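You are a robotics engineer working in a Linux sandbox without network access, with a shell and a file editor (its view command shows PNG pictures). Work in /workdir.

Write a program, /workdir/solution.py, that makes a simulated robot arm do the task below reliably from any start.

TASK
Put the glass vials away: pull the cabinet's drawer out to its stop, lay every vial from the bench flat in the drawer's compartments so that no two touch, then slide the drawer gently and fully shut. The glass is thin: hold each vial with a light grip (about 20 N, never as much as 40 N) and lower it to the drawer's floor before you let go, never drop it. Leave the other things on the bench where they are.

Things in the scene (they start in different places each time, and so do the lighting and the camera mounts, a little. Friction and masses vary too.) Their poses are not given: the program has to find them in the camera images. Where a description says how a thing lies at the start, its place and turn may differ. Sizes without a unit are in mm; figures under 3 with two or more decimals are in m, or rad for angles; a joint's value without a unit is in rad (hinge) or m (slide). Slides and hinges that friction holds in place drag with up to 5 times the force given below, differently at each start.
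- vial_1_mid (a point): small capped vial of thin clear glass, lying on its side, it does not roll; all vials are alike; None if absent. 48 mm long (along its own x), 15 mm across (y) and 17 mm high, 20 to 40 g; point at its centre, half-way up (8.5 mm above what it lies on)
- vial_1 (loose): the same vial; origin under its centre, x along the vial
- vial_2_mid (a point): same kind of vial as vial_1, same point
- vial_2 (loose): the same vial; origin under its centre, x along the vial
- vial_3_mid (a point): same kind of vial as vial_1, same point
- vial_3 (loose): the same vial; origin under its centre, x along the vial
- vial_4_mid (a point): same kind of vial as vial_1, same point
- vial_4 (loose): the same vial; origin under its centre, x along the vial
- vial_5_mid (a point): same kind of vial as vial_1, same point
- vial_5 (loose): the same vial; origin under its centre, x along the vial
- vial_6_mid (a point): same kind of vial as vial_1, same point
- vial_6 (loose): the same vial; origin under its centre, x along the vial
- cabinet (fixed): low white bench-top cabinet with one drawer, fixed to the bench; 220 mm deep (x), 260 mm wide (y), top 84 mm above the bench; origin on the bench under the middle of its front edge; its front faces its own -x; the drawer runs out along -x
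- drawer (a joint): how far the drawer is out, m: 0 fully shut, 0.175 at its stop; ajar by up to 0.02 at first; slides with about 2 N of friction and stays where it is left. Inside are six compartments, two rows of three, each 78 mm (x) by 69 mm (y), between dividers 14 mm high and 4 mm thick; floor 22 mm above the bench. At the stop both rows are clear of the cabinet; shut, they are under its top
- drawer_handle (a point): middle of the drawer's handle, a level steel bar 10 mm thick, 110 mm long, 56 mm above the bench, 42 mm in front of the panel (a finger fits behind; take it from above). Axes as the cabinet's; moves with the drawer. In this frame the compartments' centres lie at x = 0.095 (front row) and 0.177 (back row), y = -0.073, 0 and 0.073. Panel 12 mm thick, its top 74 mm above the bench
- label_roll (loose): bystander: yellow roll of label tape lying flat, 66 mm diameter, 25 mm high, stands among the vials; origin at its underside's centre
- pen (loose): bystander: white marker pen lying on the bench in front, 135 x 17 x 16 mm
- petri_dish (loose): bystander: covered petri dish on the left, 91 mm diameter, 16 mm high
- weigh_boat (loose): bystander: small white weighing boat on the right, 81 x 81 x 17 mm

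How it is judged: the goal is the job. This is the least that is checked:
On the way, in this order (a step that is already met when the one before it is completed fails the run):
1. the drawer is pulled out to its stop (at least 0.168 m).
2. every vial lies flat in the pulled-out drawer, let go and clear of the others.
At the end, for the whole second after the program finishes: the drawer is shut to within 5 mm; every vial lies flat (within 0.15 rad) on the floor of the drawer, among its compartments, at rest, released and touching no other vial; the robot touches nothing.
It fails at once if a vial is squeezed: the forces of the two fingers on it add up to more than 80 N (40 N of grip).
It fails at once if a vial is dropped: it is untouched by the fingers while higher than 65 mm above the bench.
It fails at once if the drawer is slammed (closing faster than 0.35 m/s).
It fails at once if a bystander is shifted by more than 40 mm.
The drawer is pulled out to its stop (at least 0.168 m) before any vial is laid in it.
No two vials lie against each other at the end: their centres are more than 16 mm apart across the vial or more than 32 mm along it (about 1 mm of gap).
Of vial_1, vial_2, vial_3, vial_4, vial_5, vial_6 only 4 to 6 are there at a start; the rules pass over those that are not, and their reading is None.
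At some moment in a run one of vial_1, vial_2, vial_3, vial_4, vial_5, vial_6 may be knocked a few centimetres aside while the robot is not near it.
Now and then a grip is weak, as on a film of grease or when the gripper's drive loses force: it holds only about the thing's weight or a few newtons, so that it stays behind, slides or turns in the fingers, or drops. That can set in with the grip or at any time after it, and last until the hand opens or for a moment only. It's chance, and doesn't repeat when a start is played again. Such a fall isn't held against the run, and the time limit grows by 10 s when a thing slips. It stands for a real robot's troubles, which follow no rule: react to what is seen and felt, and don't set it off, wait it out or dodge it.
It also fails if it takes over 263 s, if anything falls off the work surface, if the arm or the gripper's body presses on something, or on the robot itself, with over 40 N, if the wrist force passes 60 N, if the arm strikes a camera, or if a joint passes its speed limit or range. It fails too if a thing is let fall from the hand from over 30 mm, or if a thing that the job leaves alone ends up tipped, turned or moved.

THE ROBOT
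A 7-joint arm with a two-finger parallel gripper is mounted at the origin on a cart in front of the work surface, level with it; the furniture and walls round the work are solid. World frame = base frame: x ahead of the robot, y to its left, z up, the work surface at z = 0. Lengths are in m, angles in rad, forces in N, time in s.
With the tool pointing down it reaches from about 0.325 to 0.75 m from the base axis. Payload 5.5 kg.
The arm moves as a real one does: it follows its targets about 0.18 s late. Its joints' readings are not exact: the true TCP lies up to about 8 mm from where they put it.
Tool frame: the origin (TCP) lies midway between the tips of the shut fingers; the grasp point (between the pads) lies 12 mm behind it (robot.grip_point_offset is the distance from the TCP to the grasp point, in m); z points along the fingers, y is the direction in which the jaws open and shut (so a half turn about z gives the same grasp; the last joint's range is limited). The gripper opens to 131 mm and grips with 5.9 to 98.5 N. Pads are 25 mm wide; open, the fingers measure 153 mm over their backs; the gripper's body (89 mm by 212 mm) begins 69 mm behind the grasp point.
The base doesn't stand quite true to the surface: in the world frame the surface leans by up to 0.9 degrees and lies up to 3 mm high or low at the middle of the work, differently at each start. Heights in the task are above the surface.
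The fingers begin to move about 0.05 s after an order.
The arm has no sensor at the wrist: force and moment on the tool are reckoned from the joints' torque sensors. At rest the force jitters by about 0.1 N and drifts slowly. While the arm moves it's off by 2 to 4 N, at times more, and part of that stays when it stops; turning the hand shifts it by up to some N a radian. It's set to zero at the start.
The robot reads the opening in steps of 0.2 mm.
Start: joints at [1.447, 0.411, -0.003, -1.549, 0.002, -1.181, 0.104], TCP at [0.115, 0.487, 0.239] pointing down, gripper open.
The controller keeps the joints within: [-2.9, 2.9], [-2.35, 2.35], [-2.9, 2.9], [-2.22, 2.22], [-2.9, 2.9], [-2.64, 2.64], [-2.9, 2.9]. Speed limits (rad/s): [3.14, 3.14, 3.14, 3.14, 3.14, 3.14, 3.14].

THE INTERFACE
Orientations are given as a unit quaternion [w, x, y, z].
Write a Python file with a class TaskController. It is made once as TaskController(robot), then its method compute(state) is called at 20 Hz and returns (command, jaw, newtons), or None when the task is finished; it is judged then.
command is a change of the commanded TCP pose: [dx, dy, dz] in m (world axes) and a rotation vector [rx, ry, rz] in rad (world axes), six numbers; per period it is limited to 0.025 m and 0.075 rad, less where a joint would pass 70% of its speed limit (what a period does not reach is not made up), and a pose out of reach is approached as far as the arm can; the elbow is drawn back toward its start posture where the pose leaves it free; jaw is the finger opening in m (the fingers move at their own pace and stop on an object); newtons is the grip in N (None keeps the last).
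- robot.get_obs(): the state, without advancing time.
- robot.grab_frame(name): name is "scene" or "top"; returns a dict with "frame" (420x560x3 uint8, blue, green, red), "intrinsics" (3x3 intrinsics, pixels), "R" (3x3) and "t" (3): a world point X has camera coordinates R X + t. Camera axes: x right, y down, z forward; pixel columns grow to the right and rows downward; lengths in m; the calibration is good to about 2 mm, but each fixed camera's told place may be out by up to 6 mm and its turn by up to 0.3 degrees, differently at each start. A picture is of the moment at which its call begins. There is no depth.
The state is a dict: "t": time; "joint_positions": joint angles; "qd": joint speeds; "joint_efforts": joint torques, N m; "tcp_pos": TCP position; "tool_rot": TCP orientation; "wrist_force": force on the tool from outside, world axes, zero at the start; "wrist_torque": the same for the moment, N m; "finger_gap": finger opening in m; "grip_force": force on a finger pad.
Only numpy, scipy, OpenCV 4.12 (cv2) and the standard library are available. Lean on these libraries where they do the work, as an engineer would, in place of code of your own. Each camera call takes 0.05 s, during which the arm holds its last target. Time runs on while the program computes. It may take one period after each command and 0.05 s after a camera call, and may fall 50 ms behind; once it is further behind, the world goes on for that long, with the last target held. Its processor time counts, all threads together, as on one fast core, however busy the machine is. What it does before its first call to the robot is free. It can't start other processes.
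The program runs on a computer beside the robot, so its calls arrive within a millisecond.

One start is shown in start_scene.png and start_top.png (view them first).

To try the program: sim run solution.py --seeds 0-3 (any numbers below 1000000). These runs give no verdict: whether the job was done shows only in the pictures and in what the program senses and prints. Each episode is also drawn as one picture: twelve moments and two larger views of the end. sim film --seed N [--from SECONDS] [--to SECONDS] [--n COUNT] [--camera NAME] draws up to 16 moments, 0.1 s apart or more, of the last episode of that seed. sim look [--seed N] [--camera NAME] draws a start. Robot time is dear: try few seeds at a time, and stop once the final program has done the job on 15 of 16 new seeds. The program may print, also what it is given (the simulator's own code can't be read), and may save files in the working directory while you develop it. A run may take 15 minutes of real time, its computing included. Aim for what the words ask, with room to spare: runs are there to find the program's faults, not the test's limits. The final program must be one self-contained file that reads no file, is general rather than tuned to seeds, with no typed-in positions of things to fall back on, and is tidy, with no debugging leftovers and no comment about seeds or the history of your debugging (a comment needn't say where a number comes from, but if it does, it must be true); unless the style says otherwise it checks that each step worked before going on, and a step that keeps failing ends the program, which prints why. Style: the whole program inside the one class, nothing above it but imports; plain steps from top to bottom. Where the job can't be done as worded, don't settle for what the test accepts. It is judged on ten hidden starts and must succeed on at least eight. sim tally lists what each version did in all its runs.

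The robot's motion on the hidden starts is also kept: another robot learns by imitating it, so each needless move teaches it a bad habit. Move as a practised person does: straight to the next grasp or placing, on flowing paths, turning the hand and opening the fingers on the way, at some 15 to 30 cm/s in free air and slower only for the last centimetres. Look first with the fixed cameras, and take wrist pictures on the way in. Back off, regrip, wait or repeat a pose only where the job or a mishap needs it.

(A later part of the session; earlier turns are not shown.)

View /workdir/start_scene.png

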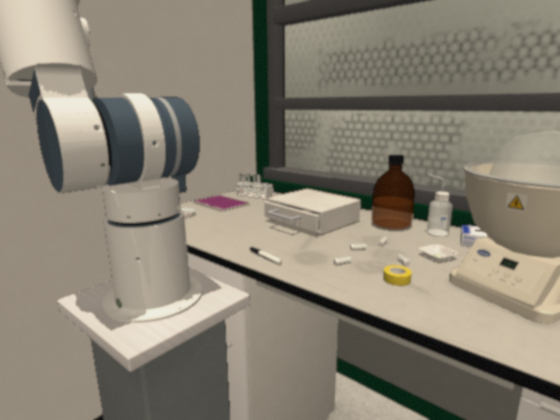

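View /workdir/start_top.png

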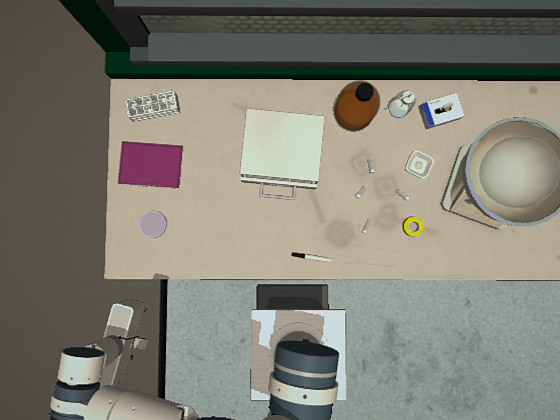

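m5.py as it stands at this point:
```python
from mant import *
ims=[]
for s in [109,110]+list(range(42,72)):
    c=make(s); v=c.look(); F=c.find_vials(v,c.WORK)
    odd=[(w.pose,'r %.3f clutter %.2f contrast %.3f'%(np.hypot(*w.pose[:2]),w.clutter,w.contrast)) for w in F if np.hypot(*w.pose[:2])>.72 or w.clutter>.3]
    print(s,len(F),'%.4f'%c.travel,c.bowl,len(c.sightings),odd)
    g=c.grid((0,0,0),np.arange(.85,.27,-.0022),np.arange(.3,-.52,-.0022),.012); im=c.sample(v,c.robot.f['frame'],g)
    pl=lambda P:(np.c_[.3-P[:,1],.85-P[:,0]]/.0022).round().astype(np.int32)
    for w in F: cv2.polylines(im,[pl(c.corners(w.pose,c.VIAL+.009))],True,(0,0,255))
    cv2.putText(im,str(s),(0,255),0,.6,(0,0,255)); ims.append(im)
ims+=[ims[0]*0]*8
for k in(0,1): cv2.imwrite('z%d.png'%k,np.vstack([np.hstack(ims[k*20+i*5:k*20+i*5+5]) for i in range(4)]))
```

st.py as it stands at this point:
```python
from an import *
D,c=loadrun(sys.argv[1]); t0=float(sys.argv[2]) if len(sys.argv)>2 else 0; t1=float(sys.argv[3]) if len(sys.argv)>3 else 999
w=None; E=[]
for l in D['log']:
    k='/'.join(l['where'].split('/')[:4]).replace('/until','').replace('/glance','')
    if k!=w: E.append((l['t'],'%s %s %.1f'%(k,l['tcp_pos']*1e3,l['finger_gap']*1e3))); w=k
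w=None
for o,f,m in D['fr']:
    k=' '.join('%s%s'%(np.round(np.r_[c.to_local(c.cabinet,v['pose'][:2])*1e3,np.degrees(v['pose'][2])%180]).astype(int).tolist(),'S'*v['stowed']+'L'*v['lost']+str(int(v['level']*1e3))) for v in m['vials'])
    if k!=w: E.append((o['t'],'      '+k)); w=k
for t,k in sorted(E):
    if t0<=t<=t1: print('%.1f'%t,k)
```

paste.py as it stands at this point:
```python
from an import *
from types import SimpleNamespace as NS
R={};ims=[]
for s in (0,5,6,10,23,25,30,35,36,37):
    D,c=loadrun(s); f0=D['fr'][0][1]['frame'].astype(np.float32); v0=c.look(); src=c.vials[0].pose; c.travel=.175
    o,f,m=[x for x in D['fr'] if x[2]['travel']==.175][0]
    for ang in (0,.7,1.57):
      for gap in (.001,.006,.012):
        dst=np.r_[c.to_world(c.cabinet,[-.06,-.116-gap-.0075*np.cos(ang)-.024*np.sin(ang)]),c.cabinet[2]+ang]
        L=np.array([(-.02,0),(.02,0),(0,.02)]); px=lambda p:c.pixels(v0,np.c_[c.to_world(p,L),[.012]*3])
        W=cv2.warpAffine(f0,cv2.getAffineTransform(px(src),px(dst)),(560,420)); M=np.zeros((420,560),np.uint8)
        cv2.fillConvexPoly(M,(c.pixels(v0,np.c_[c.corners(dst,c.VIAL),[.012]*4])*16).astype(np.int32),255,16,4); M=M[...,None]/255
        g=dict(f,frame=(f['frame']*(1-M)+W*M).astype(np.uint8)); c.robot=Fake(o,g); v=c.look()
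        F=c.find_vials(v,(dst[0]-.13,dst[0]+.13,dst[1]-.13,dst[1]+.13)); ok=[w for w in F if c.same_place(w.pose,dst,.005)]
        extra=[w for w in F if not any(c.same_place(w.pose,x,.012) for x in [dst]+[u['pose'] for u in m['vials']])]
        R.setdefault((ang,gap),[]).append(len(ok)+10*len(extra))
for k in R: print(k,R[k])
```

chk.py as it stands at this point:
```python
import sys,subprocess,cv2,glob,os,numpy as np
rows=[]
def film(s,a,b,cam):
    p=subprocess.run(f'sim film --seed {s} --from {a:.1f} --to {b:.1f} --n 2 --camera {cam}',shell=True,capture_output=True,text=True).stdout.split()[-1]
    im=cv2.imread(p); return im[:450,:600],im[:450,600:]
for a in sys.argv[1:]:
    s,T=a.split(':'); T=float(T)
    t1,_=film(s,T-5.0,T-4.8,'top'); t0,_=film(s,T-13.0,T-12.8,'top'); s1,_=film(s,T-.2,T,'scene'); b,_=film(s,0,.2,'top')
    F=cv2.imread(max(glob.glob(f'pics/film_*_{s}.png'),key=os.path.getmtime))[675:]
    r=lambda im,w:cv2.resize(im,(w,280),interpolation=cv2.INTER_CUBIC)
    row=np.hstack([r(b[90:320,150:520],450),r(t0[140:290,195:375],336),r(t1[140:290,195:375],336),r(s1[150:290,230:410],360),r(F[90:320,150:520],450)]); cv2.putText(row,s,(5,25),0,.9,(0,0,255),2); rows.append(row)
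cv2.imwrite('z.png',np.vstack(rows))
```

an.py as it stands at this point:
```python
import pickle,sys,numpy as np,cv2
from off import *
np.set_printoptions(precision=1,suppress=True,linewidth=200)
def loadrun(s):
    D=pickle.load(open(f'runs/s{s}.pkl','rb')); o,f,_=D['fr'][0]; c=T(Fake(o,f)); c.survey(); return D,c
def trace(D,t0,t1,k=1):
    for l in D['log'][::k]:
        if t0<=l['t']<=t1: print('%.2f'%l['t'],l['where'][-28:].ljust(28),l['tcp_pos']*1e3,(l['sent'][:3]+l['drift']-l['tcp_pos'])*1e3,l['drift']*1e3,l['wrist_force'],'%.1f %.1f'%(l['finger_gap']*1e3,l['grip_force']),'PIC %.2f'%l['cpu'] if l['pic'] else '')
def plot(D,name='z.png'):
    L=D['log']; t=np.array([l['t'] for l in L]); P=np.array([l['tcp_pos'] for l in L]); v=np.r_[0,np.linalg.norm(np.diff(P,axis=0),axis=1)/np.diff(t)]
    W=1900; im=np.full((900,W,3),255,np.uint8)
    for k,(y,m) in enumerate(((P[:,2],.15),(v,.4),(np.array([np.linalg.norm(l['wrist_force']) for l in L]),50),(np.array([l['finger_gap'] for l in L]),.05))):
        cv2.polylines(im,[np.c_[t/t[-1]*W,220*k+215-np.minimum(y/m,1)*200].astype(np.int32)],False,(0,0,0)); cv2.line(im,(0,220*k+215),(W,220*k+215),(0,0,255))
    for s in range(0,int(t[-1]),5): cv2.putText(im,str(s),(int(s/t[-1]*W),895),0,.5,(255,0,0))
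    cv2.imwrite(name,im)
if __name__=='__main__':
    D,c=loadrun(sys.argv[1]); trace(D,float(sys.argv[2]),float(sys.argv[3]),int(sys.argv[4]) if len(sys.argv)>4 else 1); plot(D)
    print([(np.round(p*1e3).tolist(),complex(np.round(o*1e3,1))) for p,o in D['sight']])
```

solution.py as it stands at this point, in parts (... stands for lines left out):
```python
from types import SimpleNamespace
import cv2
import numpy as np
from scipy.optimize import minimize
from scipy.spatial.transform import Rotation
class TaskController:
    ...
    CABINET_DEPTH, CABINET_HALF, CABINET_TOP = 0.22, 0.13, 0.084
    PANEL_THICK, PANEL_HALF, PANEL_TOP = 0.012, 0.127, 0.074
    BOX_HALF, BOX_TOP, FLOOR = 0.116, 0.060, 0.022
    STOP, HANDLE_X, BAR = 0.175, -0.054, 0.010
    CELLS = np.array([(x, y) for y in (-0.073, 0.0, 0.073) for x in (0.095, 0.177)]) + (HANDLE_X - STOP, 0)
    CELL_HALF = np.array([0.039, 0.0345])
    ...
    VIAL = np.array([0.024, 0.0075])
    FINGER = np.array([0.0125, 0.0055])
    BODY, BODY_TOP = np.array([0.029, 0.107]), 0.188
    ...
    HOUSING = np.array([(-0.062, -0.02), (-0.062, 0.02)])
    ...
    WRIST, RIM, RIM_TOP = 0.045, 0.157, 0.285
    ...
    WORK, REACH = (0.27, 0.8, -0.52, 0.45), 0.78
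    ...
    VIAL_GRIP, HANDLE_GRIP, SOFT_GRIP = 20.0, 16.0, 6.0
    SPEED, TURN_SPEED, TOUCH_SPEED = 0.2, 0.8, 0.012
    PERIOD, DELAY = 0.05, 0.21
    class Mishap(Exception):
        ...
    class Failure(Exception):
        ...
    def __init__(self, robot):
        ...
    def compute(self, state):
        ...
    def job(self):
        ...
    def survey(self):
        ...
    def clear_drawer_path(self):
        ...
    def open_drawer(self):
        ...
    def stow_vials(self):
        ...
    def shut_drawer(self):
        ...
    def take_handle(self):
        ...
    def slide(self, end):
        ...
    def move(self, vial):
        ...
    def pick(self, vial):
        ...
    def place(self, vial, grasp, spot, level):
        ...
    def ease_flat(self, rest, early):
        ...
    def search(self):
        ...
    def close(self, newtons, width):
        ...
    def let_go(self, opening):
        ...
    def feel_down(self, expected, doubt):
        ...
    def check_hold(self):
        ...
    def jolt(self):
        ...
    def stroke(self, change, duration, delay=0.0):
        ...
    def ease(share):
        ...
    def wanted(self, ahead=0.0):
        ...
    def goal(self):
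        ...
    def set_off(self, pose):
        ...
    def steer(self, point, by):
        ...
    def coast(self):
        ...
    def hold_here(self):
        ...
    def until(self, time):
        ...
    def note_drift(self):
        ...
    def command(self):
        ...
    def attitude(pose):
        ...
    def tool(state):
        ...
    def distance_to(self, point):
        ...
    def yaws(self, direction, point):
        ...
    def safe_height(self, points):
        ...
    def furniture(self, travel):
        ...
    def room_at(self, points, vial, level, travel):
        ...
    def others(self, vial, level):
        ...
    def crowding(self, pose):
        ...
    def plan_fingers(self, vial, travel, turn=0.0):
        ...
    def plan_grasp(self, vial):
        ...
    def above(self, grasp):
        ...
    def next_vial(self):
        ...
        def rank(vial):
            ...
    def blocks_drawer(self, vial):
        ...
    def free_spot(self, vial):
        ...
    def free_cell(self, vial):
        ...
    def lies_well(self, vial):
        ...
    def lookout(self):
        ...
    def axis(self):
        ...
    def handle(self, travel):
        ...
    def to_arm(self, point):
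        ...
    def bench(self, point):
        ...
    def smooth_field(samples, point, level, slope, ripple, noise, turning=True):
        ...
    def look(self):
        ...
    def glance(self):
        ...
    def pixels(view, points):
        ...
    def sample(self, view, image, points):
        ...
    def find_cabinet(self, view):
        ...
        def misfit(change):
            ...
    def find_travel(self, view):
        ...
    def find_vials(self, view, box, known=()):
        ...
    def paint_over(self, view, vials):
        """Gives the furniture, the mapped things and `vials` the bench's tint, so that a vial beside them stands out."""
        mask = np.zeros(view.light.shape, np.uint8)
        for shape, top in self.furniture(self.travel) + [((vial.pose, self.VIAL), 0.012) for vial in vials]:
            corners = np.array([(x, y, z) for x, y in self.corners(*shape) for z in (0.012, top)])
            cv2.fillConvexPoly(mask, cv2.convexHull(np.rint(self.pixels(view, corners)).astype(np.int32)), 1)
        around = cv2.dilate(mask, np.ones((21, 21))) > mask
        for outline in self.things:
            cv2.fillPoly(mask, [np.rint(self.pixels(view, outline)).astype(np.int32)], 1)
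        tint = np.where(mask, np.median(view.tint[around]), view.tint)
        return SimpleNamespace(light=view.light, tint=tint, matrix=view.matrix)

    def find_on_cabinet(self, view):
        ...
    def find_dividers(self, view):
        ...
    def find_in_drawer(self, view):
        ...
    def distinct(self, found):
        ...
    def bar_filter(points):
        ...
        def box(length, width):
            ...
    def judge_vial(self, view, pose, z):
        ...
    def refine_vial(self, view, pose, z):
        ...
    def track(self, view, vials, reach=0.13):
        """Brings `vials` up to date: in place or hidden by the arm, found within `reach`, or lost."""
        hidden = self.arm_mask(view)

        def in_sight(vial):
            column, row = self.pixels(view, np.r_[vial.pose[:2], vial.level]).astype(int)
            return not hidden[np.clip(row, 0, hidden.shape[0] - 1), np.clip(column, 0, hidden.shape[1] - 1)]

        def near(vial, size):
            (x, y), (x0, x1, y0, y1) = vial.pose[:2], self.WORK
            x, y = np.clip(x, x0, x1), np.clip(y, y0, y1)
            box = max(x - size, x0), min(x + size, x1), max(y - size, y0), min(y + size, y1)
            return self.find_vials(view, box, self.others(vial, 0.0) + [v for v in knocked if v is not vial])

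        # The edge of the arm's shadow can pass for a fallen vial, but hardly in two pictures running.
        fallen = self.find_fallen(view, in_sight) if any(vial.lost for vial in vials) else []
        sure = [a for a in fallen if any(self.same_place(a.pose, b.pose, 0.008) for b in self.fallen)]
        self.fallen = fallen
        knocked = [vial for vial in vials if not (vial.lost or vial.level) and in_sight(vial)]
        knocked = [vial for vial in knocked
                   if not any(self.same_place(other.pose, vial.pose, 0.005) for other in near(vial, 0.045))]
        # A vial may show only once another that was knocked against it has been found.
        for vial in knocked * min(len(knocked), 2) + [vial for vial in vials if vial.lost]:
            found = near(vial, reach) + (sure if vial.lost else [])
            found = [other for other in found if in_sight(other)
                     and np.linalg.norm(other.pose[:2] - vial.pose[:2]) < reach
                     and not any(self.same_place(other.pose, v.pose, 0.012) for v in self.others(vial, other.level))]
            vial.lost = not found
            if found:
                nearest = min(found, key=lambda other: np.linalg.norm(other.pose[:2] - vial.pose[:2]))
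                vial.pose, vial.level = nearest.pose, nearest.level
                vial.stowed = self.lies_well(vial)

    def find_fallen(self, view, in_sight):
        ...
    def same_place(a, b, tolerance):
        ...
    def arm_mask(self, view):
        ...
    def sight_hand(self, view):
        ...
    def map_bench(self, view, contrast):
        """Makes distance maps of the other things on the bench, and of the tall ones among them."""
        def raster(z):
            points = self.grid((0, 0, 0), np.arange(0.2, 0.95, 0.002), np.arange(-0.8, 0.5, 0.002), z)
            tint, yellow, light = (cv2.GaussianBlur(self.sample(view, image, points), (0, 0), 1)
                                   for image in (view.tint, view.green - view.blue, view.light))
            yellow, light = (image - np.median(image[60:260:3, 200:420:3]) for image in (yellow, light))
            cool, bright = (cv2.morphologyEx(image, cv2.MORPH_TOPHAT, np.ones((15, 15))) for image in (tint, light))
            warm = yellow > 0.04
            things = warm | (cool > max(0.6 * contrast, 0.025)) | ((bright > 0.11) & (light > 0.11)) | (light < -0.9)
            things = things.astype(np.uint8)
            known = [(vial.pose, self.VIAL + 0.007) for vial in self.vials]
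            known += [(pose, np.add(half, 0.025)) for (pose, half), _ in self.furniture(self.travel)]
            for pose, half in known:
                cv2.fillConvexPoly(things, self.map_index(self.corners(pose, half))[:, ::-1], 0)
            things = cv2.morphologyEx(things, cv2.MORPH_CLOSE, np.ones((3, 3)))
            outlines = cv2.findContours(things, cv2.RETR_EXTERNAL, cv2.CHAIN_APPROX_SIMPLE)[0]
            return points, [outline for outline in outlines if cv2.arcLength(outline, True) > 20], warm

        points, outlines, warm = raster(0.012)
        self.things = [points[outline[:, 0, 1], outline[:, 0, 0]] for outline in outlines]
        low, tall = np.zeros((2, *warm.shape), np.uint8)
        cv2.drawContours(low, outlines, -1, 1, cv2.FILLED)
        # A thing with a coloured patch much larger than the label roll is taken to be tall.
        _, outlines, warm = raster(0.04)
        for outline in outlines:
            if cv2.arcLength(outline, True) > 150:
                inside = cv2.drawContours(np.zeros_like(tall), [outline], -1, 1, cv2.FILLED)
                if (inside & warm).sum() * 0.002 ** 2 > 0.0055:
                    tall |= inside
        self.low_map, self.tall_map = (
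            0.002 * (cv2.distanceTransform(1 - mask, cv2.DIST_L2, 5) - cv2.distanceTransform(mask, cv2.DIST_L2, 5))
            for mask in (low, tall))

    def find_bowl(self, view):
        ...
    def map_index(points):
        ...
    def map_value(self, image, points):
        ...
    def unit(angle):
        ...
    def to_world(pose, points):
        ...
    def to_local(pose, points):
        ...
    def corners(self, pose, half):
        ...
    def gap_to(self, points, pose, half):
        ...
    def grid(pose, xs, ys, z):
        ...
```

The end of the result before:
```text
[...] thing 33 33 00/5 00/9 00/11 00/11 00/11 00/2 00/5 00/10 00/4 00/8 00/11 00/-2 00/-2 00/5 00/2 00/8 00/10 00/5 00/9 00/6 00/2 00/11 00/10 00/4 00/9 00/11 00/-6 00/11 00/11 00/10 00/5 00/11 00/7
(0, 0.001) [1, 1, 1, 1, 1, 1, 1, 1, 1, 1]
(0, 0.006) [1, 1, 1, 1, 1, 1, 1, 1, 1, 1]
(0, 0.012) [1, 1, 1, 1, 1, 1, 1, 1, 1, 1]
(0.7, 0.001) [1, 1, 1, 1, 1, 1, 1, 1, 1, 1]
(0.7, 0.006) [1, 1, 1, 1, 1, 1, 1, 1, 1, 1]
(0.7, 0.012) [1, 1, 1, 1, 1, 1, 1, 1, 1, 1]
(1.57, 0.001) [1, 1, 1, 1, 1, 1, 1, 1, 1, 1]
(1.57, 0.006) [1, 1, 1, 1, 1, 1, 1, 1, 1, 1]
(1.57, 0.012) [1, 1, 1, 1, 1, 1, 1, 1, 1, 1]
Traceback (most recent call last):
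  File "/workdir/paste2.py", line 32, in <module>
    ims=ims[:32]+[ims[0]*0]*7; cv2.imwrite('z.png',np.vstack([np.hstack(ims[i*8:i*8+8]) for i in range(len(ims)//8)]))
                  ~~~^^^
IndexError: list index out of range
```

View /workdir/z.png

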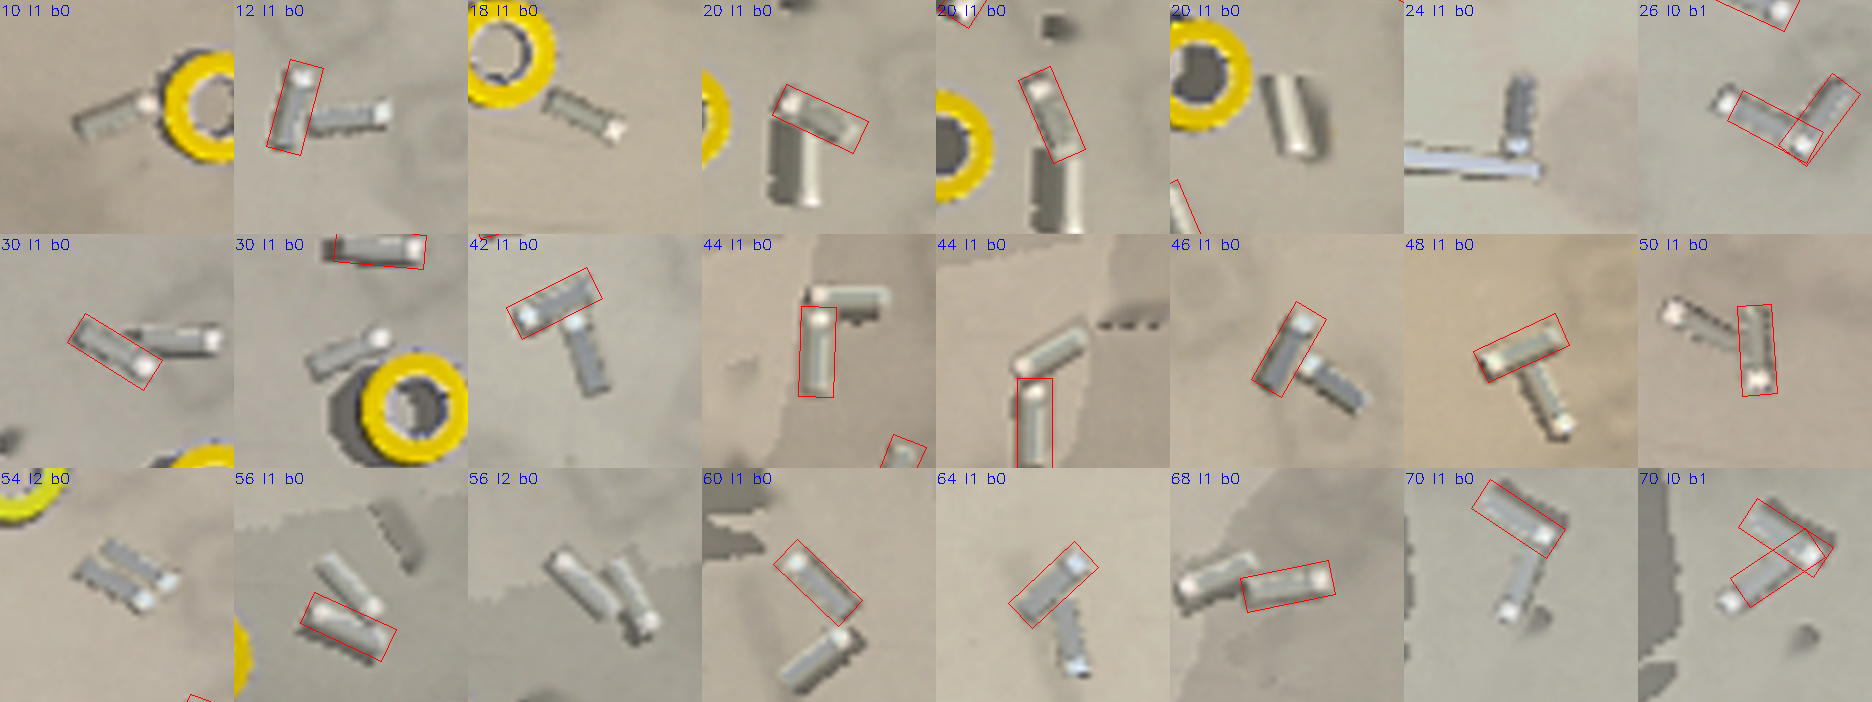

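```bash
cd /workdir && export OMP_NUM_THREADS=1; python3 - <<'P'
s=open('solution.py').read()
def rep(a,b,n=1):
    global s
    assert s.count(a)==n,(a,s.count(a))
    s=s.replace(a,b)
rep("self.others(vial, 0.0) + [v for v in knocked if v is not vial])","[v for v in self.vials if v is not vial and v.level == 0.0])")
rep('''        knocked = [vial for vial in vials if not (vial.lost or vial.level) and in_sight(vial)]
        knocked = [vial for vial in knocked
                   if not any(self.same_place(other.pose, vial.pose, 0.005) for other in near(vial, 0.045))]
''','''        knocked = [vial for vial in vials if vial.level == 0.0 and not vial.lost and in_sight(vial)
                   and not any(self.same_place(other.pose, vial.pose, 0.005) for other in near(vial, 0.045))]
''')
rep('''"""Gives the furniture, the mapped things and `vials` the bench's tint, so that a vial beside them stands out."""''','''"""Gives the furniture, the mapped things and `vials` the bench's tint; a vial beside them then stands out."""''')
open('solution.py','w').write(s)
P
awk 'length>120' solution.py; python3 paste2.py 2>/dev/null | cut -c1-14; cat > fp2.py <<'P'
from an import *
from types import SimpleNamespace as NS
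n=0; T_=[]
for s in (0,5,6,10,23,25,30,32,35,36,37,40):
    D,c=loadrun(s)
    for o,f,m in D['fr']:
        c.robot=Fake(o,f); c.travel=m['travel']; v=c.look(); AM=c.arm_mask(v); c.vials=[NS(**x) for x in m['vials']]; n+=1
        K=[w for w in c.vials if w.level==0]
        F=[w for w in c.find_vials(v,c.WORK,K) if not AM[tuple(c.pixels(v,np.r_[w.pose[:2],0]).astype(int)[::-1])]]
        if F: print(s,'%.1f'%o['t'],m['where'][-25:],'extra',[w.pose[:2]*1e3 for w in F])
        if not m['held']:
            P=[w.pose for w in K]; t=time.process_time(); L=[w.lost for w in K]; c.track(v,[w for w in K if not w.lost]); T_.append(time.process_time()-t)
            ch=[(p[:2]*1e3,w.pose[:2]*1e3,w.lost) for p,w,l in zip(P,K,L) if w.pose is not p or w.lost!=l]
            if ch: print(s,'%.1f'%o['t'],m['where'][-25:],'changed',ch)
print(n,np.percentile(T_,[50,95,100]))
P
python3 fp2.py; python3 m5.py | awk '{printf "%s:%s ",$1,$2}';  python3 off.py | awk '{printf "%s:%s ",$1,$2}'
```

```text
vial 68 68 00/
thing 33 33 00
6 21.1 tow_vials/move/pick/until extra [array([ 402., -385.])]
6 24.0 ow_vials/move/place/until extra [array([ 402., -385.])]
6 25.6 tow_vials/move/pick/until extra [array([ 402., -385.])]
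6 27.6 tow_vials/move/pick/until extra [array([ 402., -385.])]
10 16.8 tow_vials/move/pick/until extra [array([ 463.6, -181.5])]
10 16.8 tow_vials/move/pick/until changed [(array([ 420., -175.]), array([ 463.5, -180.6]), False)]
10 17.5 tow_vials/move/pick/until extra [array([ 463.6, -181.5])]
10 17.5 tow_vials/move/pick/until changed [(array([ 420., -175.]), array([ 463.5, -180.6]), False)]
10 28.0 ow_vials/move/place/until extra [array([ 463.6, -181.5])]
23 35.5 ow_vials/move/place/until extra [array([ 281.9, -413.5])]
40 6.3 tow_vials/move/pick/until extra [array([ 610.6, -382.4])]
40 7.8 tow_vials/move/pick/until changed [(array([ 390., -193.]), array([ 390., -193.]), True)]
40 13.6 w_vials/move/search/until extra [array([ 610.6, -382.4])]
40 14.2 w_vials/move/search/until extra [array([ 610.6, -382.4])]
40 15.4 tow_vials/move/pick/until extra [array([ 610.6, -382.4])]
40 15.4 tow_vials/move/pick/until extra [array([ 610.6, -382.4])]
40 22.4 ls/move/place/place/until extra [array([ 501., -481.])]
40 24.6 tow_vials/move/pick/until extra [array([ 610.6, -382.4])]
40 26.0 tow_vials/move/pick/until extra [array([ 610.6, -382.4])]
40 26.8 tow_vials/move/pick/until extra [array([ 610.6, -382.4])]
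40 32.7 w_vials/move/search/until extra [array([ 610.6, -382.4])]
40 33.4 w_vials/move/search/until extra [array([ 610.6, -382.4])]
40 34.0 tow_vials/move/pick/until extra [array([ 610.6, -382.4])]
40 36.5 tow_vials/move/pick/until extra [array([ 610.6, -382.4])]
40 39.6 w_vials/move/search/until extra [array([ 610.6, -382.4])]
40 40.2 tow_vials/move/pick/until extra [array([ 610.6, -382.4])]
40 40.3 tow_vials/move/pick/until extra [array([ 610.6, -382.4])]
40 42.0 tow_vials/move/pick/until extra [array([ 610.6, -382.4])]
40 45.9 ls/move/place/place/until extra [array([ 610.6, -382.4])]
40 57.0 w_vials/move/search/until extra [array([ 609.1, -382.8])]
40 57.7 tow_vials/move/pick/until extra [array([ 610.6, -382.4])]
40 58.9 tow_vials/move/pick/until extra [array([ 610.6, -382.4])]
40 62.5 ls/move/place/place/until extra [array([ 610.6, -382.4])]
356 [0.1 0.2 0.2]
109:5 110:5 42:6 43:5 44:4 45:5 46:6 47:6 48:4 49:5 50:5 51:5 52:4 53:5 54:6 55:6 56:5 57:5 58:6 59:4 60:4 61:5 62:4 63:6 64:7 65:5 66:6 67:5 68:5 69:4 70:6 71:5 0:6 1:6 2:5 3:4 4:5 5:5 6:4 7:6 8:6 9:4 10:6 11:5 12:5 13:4 14:5 15:4 16:6 17:5 18:6 19:6 20:5 21:5 22:5 23:6 24:5 25:4 26:5 27:4 28:5 29:4 30:4 31:5 32:6 33:5 34:5 35:6 36:4 37:5 38:6 39:4 40:6 41:6 (2.1579560416315308e-05-0.00023620490046497554j):0.0038416287416692383
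```

```bash
cd /workdir && export OMP_NUM_THREADS=1; python3 st.py 6 | grep '  \['; python3 - <<'P'
from an import *
from types import SimpleNamespace as NS
ims=[]
def show(c,f,v,p,K):
    g=c.grid((*p,0),np.arange(.08,-.08,-.0005),np.arange(.08,-.08,-.0005),.012); w=c.paint_over(v,K); im=c.sample(v,f['frame'],g)
    for u in c.find_vials(v,c.WORK,K): print(u.pose*1e3,round(u.contrast,3),round(u.clutter,2)); cv2.polylines(im,[((.08-(c.corners(u.pose,c.VIAL+.003)-p)[:,::-1])/.0005).astype(np.int32)],True,(0,0,255))
    t=[c.sample(v,x.tint,g) for x in(v,w)]; ims.append(np.vstack([im]+[cv2.cvtColor(np.clip((x-np.median(x))*1200+100,0,255).astype(np.uint8),8) for x in t])); print()
for s,t,p in((40,6.3,(.61,-.382)),(40,7.8,(.39,-.193)),(6,21.1,(.402,-.385)),(23,35.5,(.282,-.413))):
    D,c=loadrun(s); o,f,m=min(D['fr'],key=lambda x:abs(x[0]['t']-t)); c.robot=Fake(o,f); c.travel=m['travel']; show(c,f,c.look(),np.array(p),[NS(**x) for x in m['vials'] if x['level']==0 and np.linalg.norm(x['pose'][:2]-p)>.01])
c=make(64); c.things=[]; v=c.look(); p=c.find_vials(v,c.WORK)[-1].pose[:2]; show(c,c.robot.f,v,p,[])
cv2.imwrite('z.png',np.hstack(ims))
P
```

View /workdir/z.png

```text
0.0       [-110, -145, 168]0 [-22, -289, 102]0 [-159, -248, 55]0 [-295, -438, 82]0
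0.0  [113.1 482.6 232.7] 131.2
11.9       [-110, -145, 168]0 [-22, -289, 102]0 [-165, -236, 180]L0 [-295, -438, 82]0
12.5       [-110, -145, 168]0 [-22, -289, 102]0 [-167, -242, 55]0 [-295, -438, 82]0
19.6       [-110, -145, 168]0 [-4, -229, 102]0 [-52, 0, 180]S22 [-295, -438, 82]0
25.6       [-110, -145, 168]0 [-57, -220, 102]0 [-52, 0, 180]S22 [-295, -438, 82]0
33.1       [-110, -145, 168]0 [-134, 0, 180]S22 [-52, 0, 180]S22 [-295, -438, 82]0
40.2       [-52, -73, 180]S22 [-134, 0, 180]S22 [-52, 0, 180]S22 [-295, -438, 82]0
54.8  [641.3  58.4  98.5] 36.1
[ 610.6 -382.4  261.8] 0.023 0.51


[ 402. -385. 1429.] 0.06 -0.12

[ 281.9 -413.5 1630.8] 0.041 0.23
[ 442.7  -56.7 3029.8] 0.084 0.48

[ 458.6 -236.4 2849.8] 0.079 -0.26
[ 592.   -50.8 2446.2] 0.081 -0.24
[ 663.  -266.5 1600.8] 0.08 -0.2
[ 637.6 -156.6 2879.8] 0.08 -0.18
[ 439.8  -77.1 1832.6] 0.083 -0.12
[524.7 -65.5 231.8] 0.078 -0.11
```

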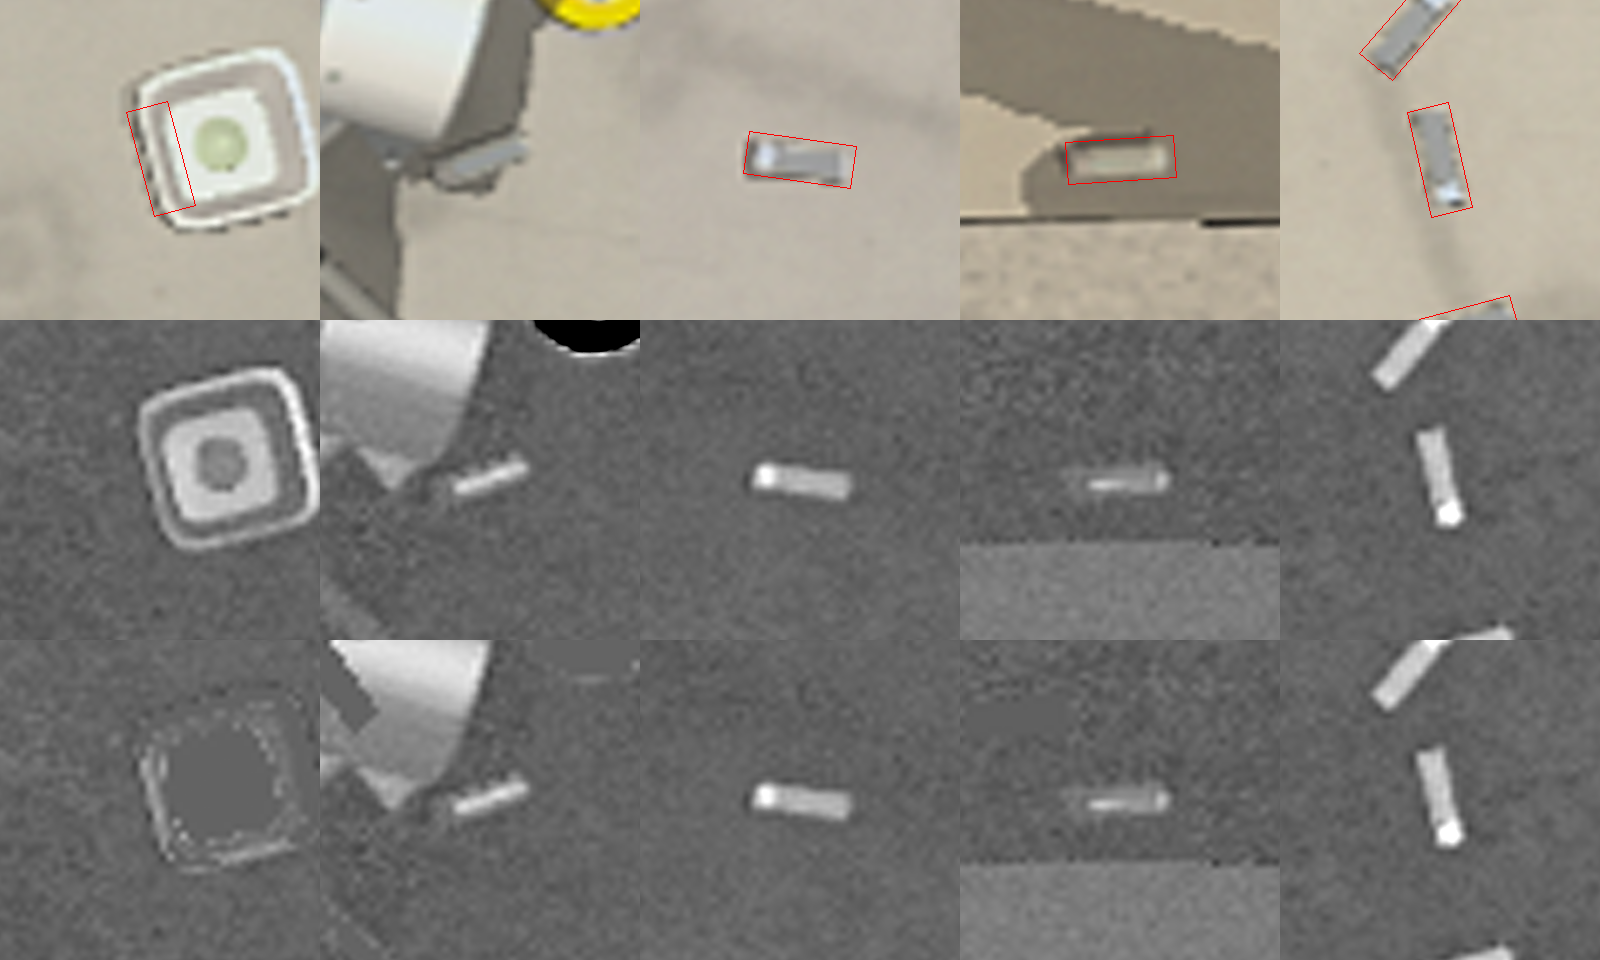

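```bash
cd /workdir && export OMP_NUM_THREADS=1; python3 off.py > off_old.txt; python3 - <<'P'
s=open('solution.py').read()
def rep(a,b,n=1):
    global s
    assert s.count(a)==n,(a,s.count(a))
    s=s.replace(a,b)
rep('''        around = cv2.dilate(mask, np.ones((21, 21))) > mask
''','')
rep('''        tint = np.where(mask, np.median(view.tint[around]), view.tint)
''','''        x0, x1, y0, y1 = self.WORK
        bench = self.sample(view, view.tint, self.grid((0, 0, 0), np.linspace(x0, x1, 30), np.linspace(y0, y1, 50), 0))
        tint = np.where(mask, np.float32(np.percentile(bench, 35)), view.tint)
''')
rep('''        def raster(z):''','''        def raster(z, faint):''')
rep('''            things = things.astype(np.uint8)
''','''            things = things.astype(np.uint8)
            if faint:  # the weighing boat's rim may show only faintly round its bottom
                things |= cv2.dilate(things, np.ones((17, 17))) & (cool > max(0.3 * contrast, 0.018))
''')
rep("raster(0.012)","raster(0.012, faint=True)")
rep("raster(0.04)","raster(0.04, faint=False)")
open('solution.py','w').write(s)
P
python3 fp2.py; python3 paste2.py 2>/dev/null | cut -c1-14; python3 paste.py;  python3 m5.py | awk '{printf "%s:%s ",$1,$2}'; python3 off.py > off_new.txt; diff <(sed 's/.*room//' off_old.txt | cat -n) <(sed 's/.*room//' off_new.txt | cat -n)
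```

View /workdir/z0.png

```text
10 16.8 tow_vials/move/pick/until extra [array([ 463.6, -181.5])]
10 16.8 tow_vials/move/pick/until changed [(array([ 420., -175.]), array([ 463.5, -180.6]), False)]
10 17.5 tow_vials/move/pick/until extra [array([ 463.6, -181.5])]
10 17.5 tow_vials/move/pick/until changed [(array([ 420., -175.]), array([ 464., -182.]), False)]
10 28.0 ow_vials/move/place/until extra [array([ 463.6, -181.5])]
23 35.5 ow_vials/move/place/until extra [array([ 281.9, -413.5])]
40 7.8 tow_vials/move/pick/until changed [(array([ 390., -193.]), array([ 390., -193.]), True)]
40 22.4 ls/move/place/place/until extra [array([ 501., -481.])]
356 [0.1 0.2 0.2]
vial 68 68 00/
thing 33 33 00
(0, 0.001) [1, 1, 1, 1, 1, 1, 1, 1, 1, 1]
(0, 0.006) [1, 1, 1, 1, 1, 1, 1, 1, 1, 1]
(0, 0.012) [1, 1, 1, 1, 1, 1, 1, 1, 1, 1]
(0.7, 0.001) [1, 1, 1, 1, 1, 1, 1, 1, 1, 1]
(0.7, 0.006) [1, 1, 1, 1, 1, 1, 1, 1, 1, 1]
(0.7, 0.012) [1, 1, 1, 1, 1, 1, 1, 1, 1, 1]
(1.57, 0.001) [1, 1, 1, 1, 1, 1, 1, 1, 1, 1]
(1.57, 0.006) [1, 1, 1, 1, 1, 1, 1, 1, 1, 1]
(1.57, 0.012) [1, 1, 1, 1, 1, 1, 1, 1, 1, 1]
109:5 110:5 42:6 43:5 44:4 45:5 46:6 47:6 48:4 49:5 50:5 51:5 52:4 53:5 54:6 55:6 56:5 57:5 58:6 59:4 60:4 61:5 62:4 63:6 64:6 65:5 66:6 67:5 68:5 69:4 70:6 71:5 25c25
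<     25	 [11, 11, 11, 11, 11] lean [-0.15] 
---
>     25	 [11, 11, 9, 11, 6] lean [-0.1] 
34c34
<     34	 [11, 7, 11, 11, 11] lean [] 
---
>     34	 [11, 6, 11, 11, 11] lean [] 
39c39
<     39	 [11, 10, 11, 11, 11, 11] lean [] 
---
>     39	 [11, 9, 11, 11, 11, 11] lean []
```

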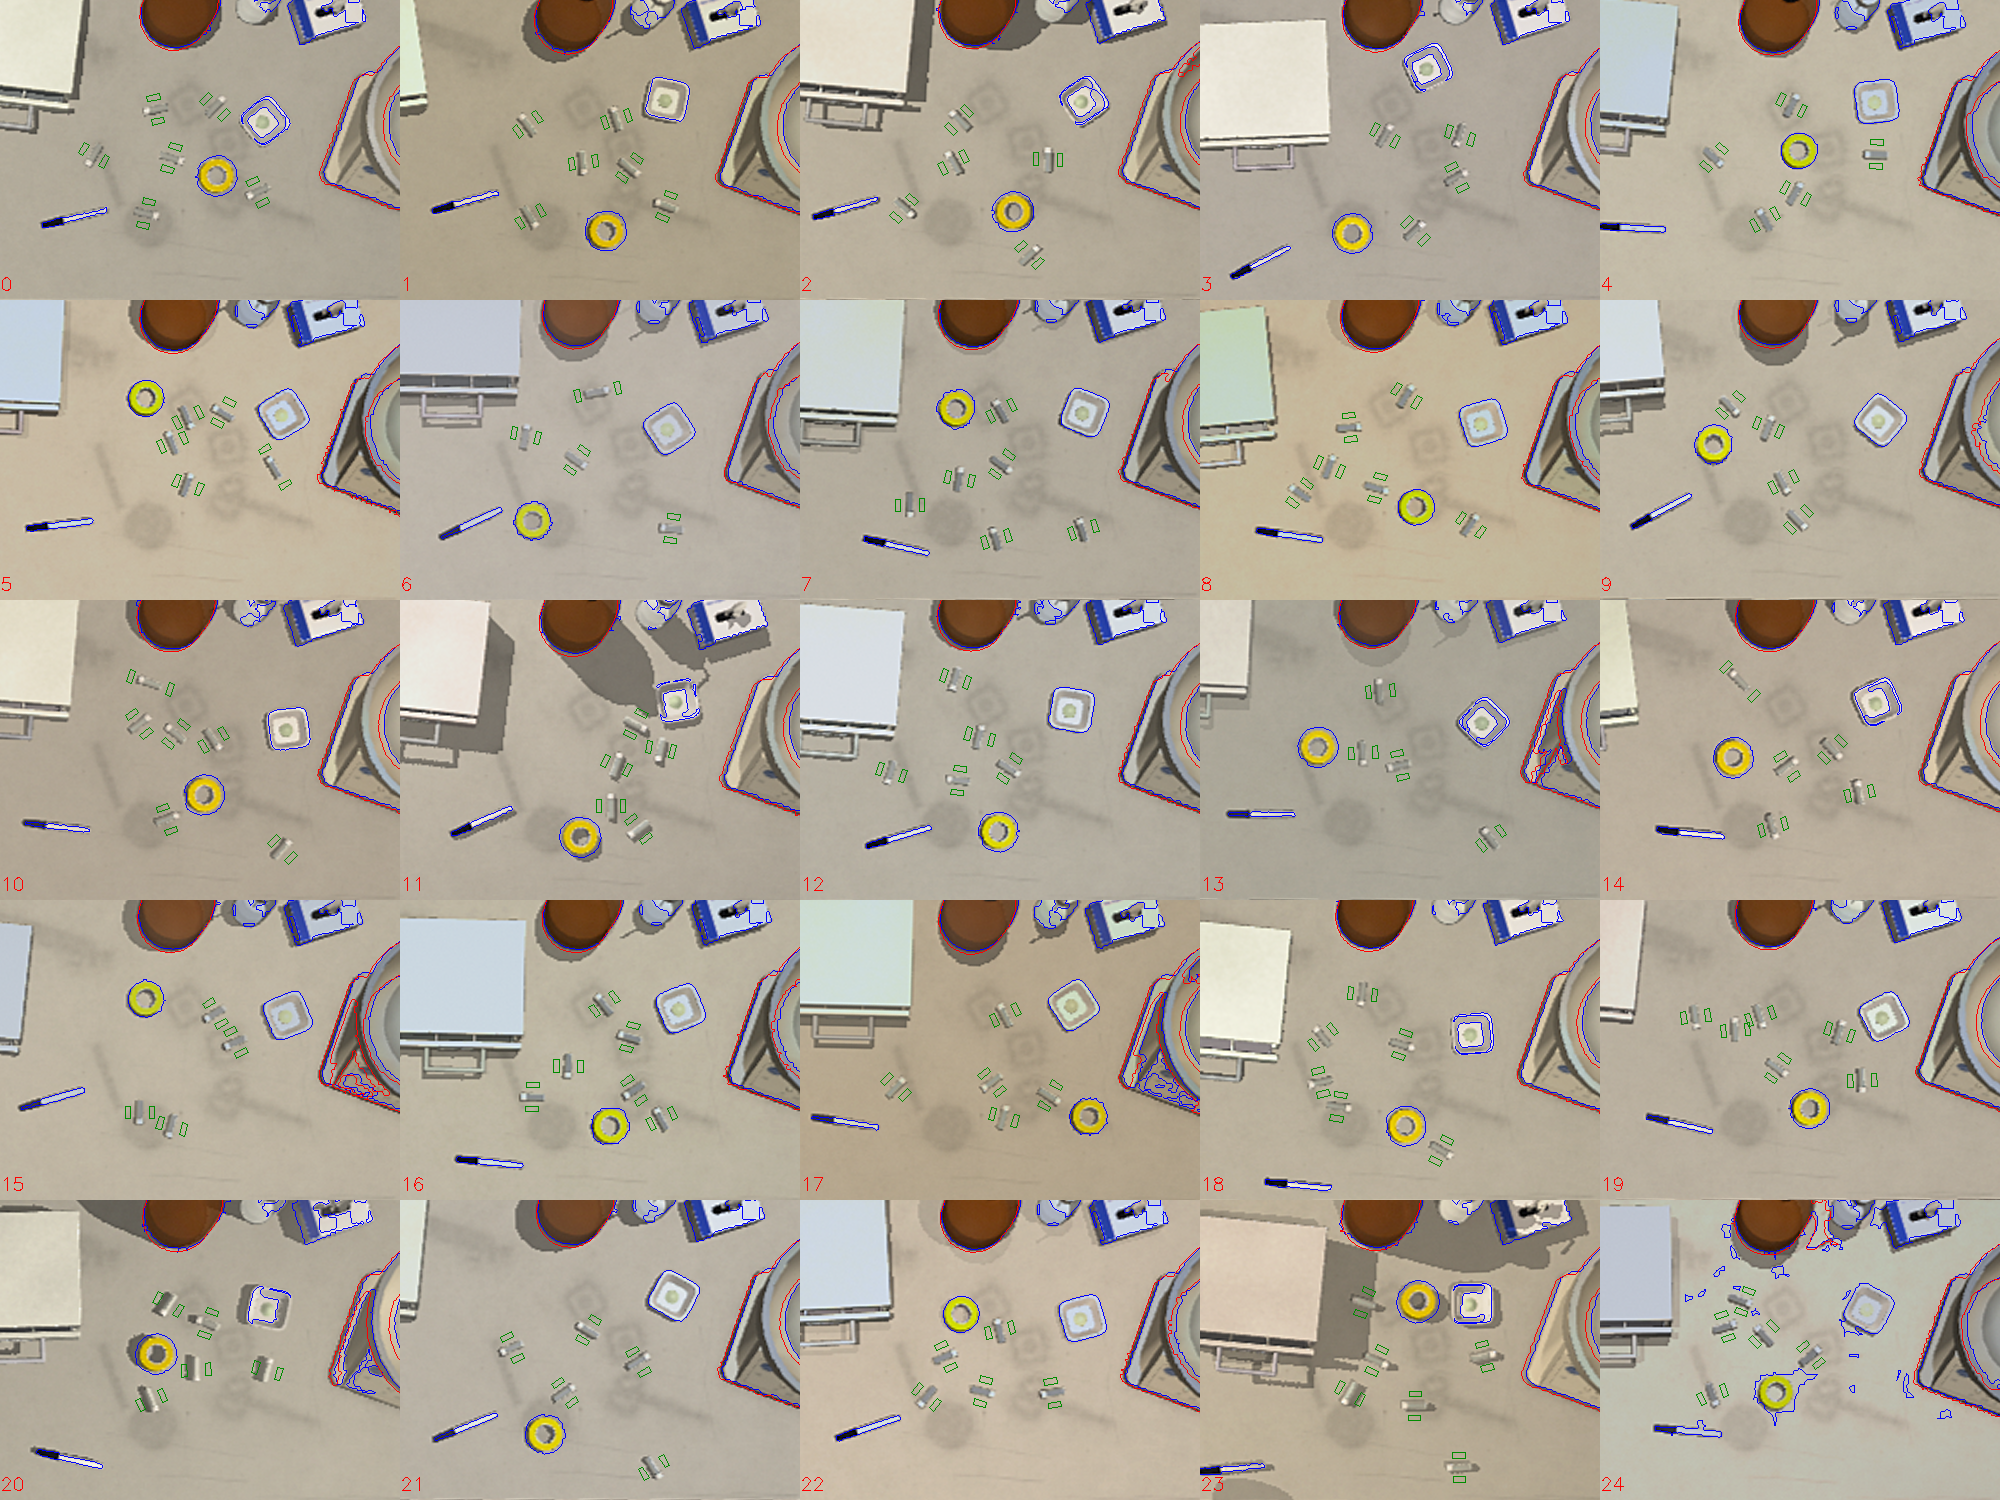

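```bash
cd /workdir && export OMP_NUM_THREADS=1; python3 - <<'P'
s=open('solution.py').read()
a="                things |= cv2.dilate(things, np.ones((17, 17))) & (cool > max(0.3 * contrast, 0.018))\n"
b="""                beside = cv2.dilate(cv2.erode(things, np.ones((3, 3))), np.ones((19, 19)))
                things |= beside & (cool > max(0.3 * contrast, 0.018))
"""
assert a in s; open('solution.py','w').write(s.replace(a,b))
P
python3 fp2.py | wc -l; python3 off.py > off_new.txt; diff <(sed 's/.*room//' off_old.txt | cat -n) <(sed 's/.*room//' off_new.txt | cat -n) | grep '>'; python3 - <<'P'
from an import *
for s in (0,5,6,10,23,25,30,32,35,36,37,40):
    L=pickle.load(open(f'runs/s{s}.pkl','rb'))['log']; F=np.array([np.linalg.norm(l['wrist_force']) for l in L]); o=[]
    for _ in range(4):
        k=F.argmax(); o.append('%.0fN@%.1f %s'%(F[k],L[k]['t'],'/'.join(L[k]['where'].split('/')[-2:]))); F[max(k-20,0):k+20]=0
    print(s,o)
P
python3 chk.py 108:65.69 111:61.93
```

View /workdir/z.png

```text
12
>     25	 [11, 11, 11, 11, 6] lean [-0.1] 
>     34	 [11, 6, 11, 11, 11] lean [] 
>     39	 [11, 9, 11, 11, 11, 11] lean [] 
0 ['38N@37.1 pick/until', '34N@29.9 pick/until', '30N@26.2 pick/close', '28N@4.1 open_drawer/slide']
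5 ['35N@67.1 shut_drawer/slide', '34N@11.3 place/until', '30N@6.2 open_drawer/let_go', '27N@19.7 pick/close']
6 ['38N@52.0 shut_drawer/slide', '30N@48.4 place/let_go', '28N@6.8 open_drawer/let_go', '26N@10.9 place/until']
10 ['31N@66.9 shut_drawer/slide', '29N@6.3 open_drawer/let_go', '27N@50.5 pick/close', '27N@4.2 open_drawer/slide']
23 ['38N@33.3 pick/close', '31N@29.4 place/let_go', '30N@6.3 open_drawer/let_go', '30N@60.0 shut_drawer/let_go']
25 ['30N@4.1 open_drawer/slide', '29N@41.2 shut_drawer/slide', '29N@9.9 pick/close', '27N@25.7 pick/close']
30 ['35N@45.0 shut_drawer/slide', '28N@4.1 open_drawer/slide', '28N@6.0 open_drawer/let_go', '25N@27.9 pick/close']
32 ['32N@3.8 open_drawer/slide', '32N@4.8 open_drawer/slide', '30N@55.3 pick/close', '26N@10.2 pick/until']
35 ['38N@45.7 pick/close', '34N@55.1 shut_drawer/let_go', '32N@13.9 pick/until', '31N@10.4 pick/close']
36 ['36N@41.8 shut_drawer/slide', '27N@30.5 pick/until', '27N@6.2 open_drawer/let_go', '26N@4.4 open_drawer/slide']
37 ['36N@47.4 take_handle/until', '33N@13.0 open_drawer/let_go', '32N@50.6 shut_drawer/slide', '31N@33.0 pick/until']
40 ['39N@60.5 pick/close', '30N@9.7 pick/close', '29N@6.1 open_drawer/let_go', '27N@4.3 open_drawer/slide']
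```

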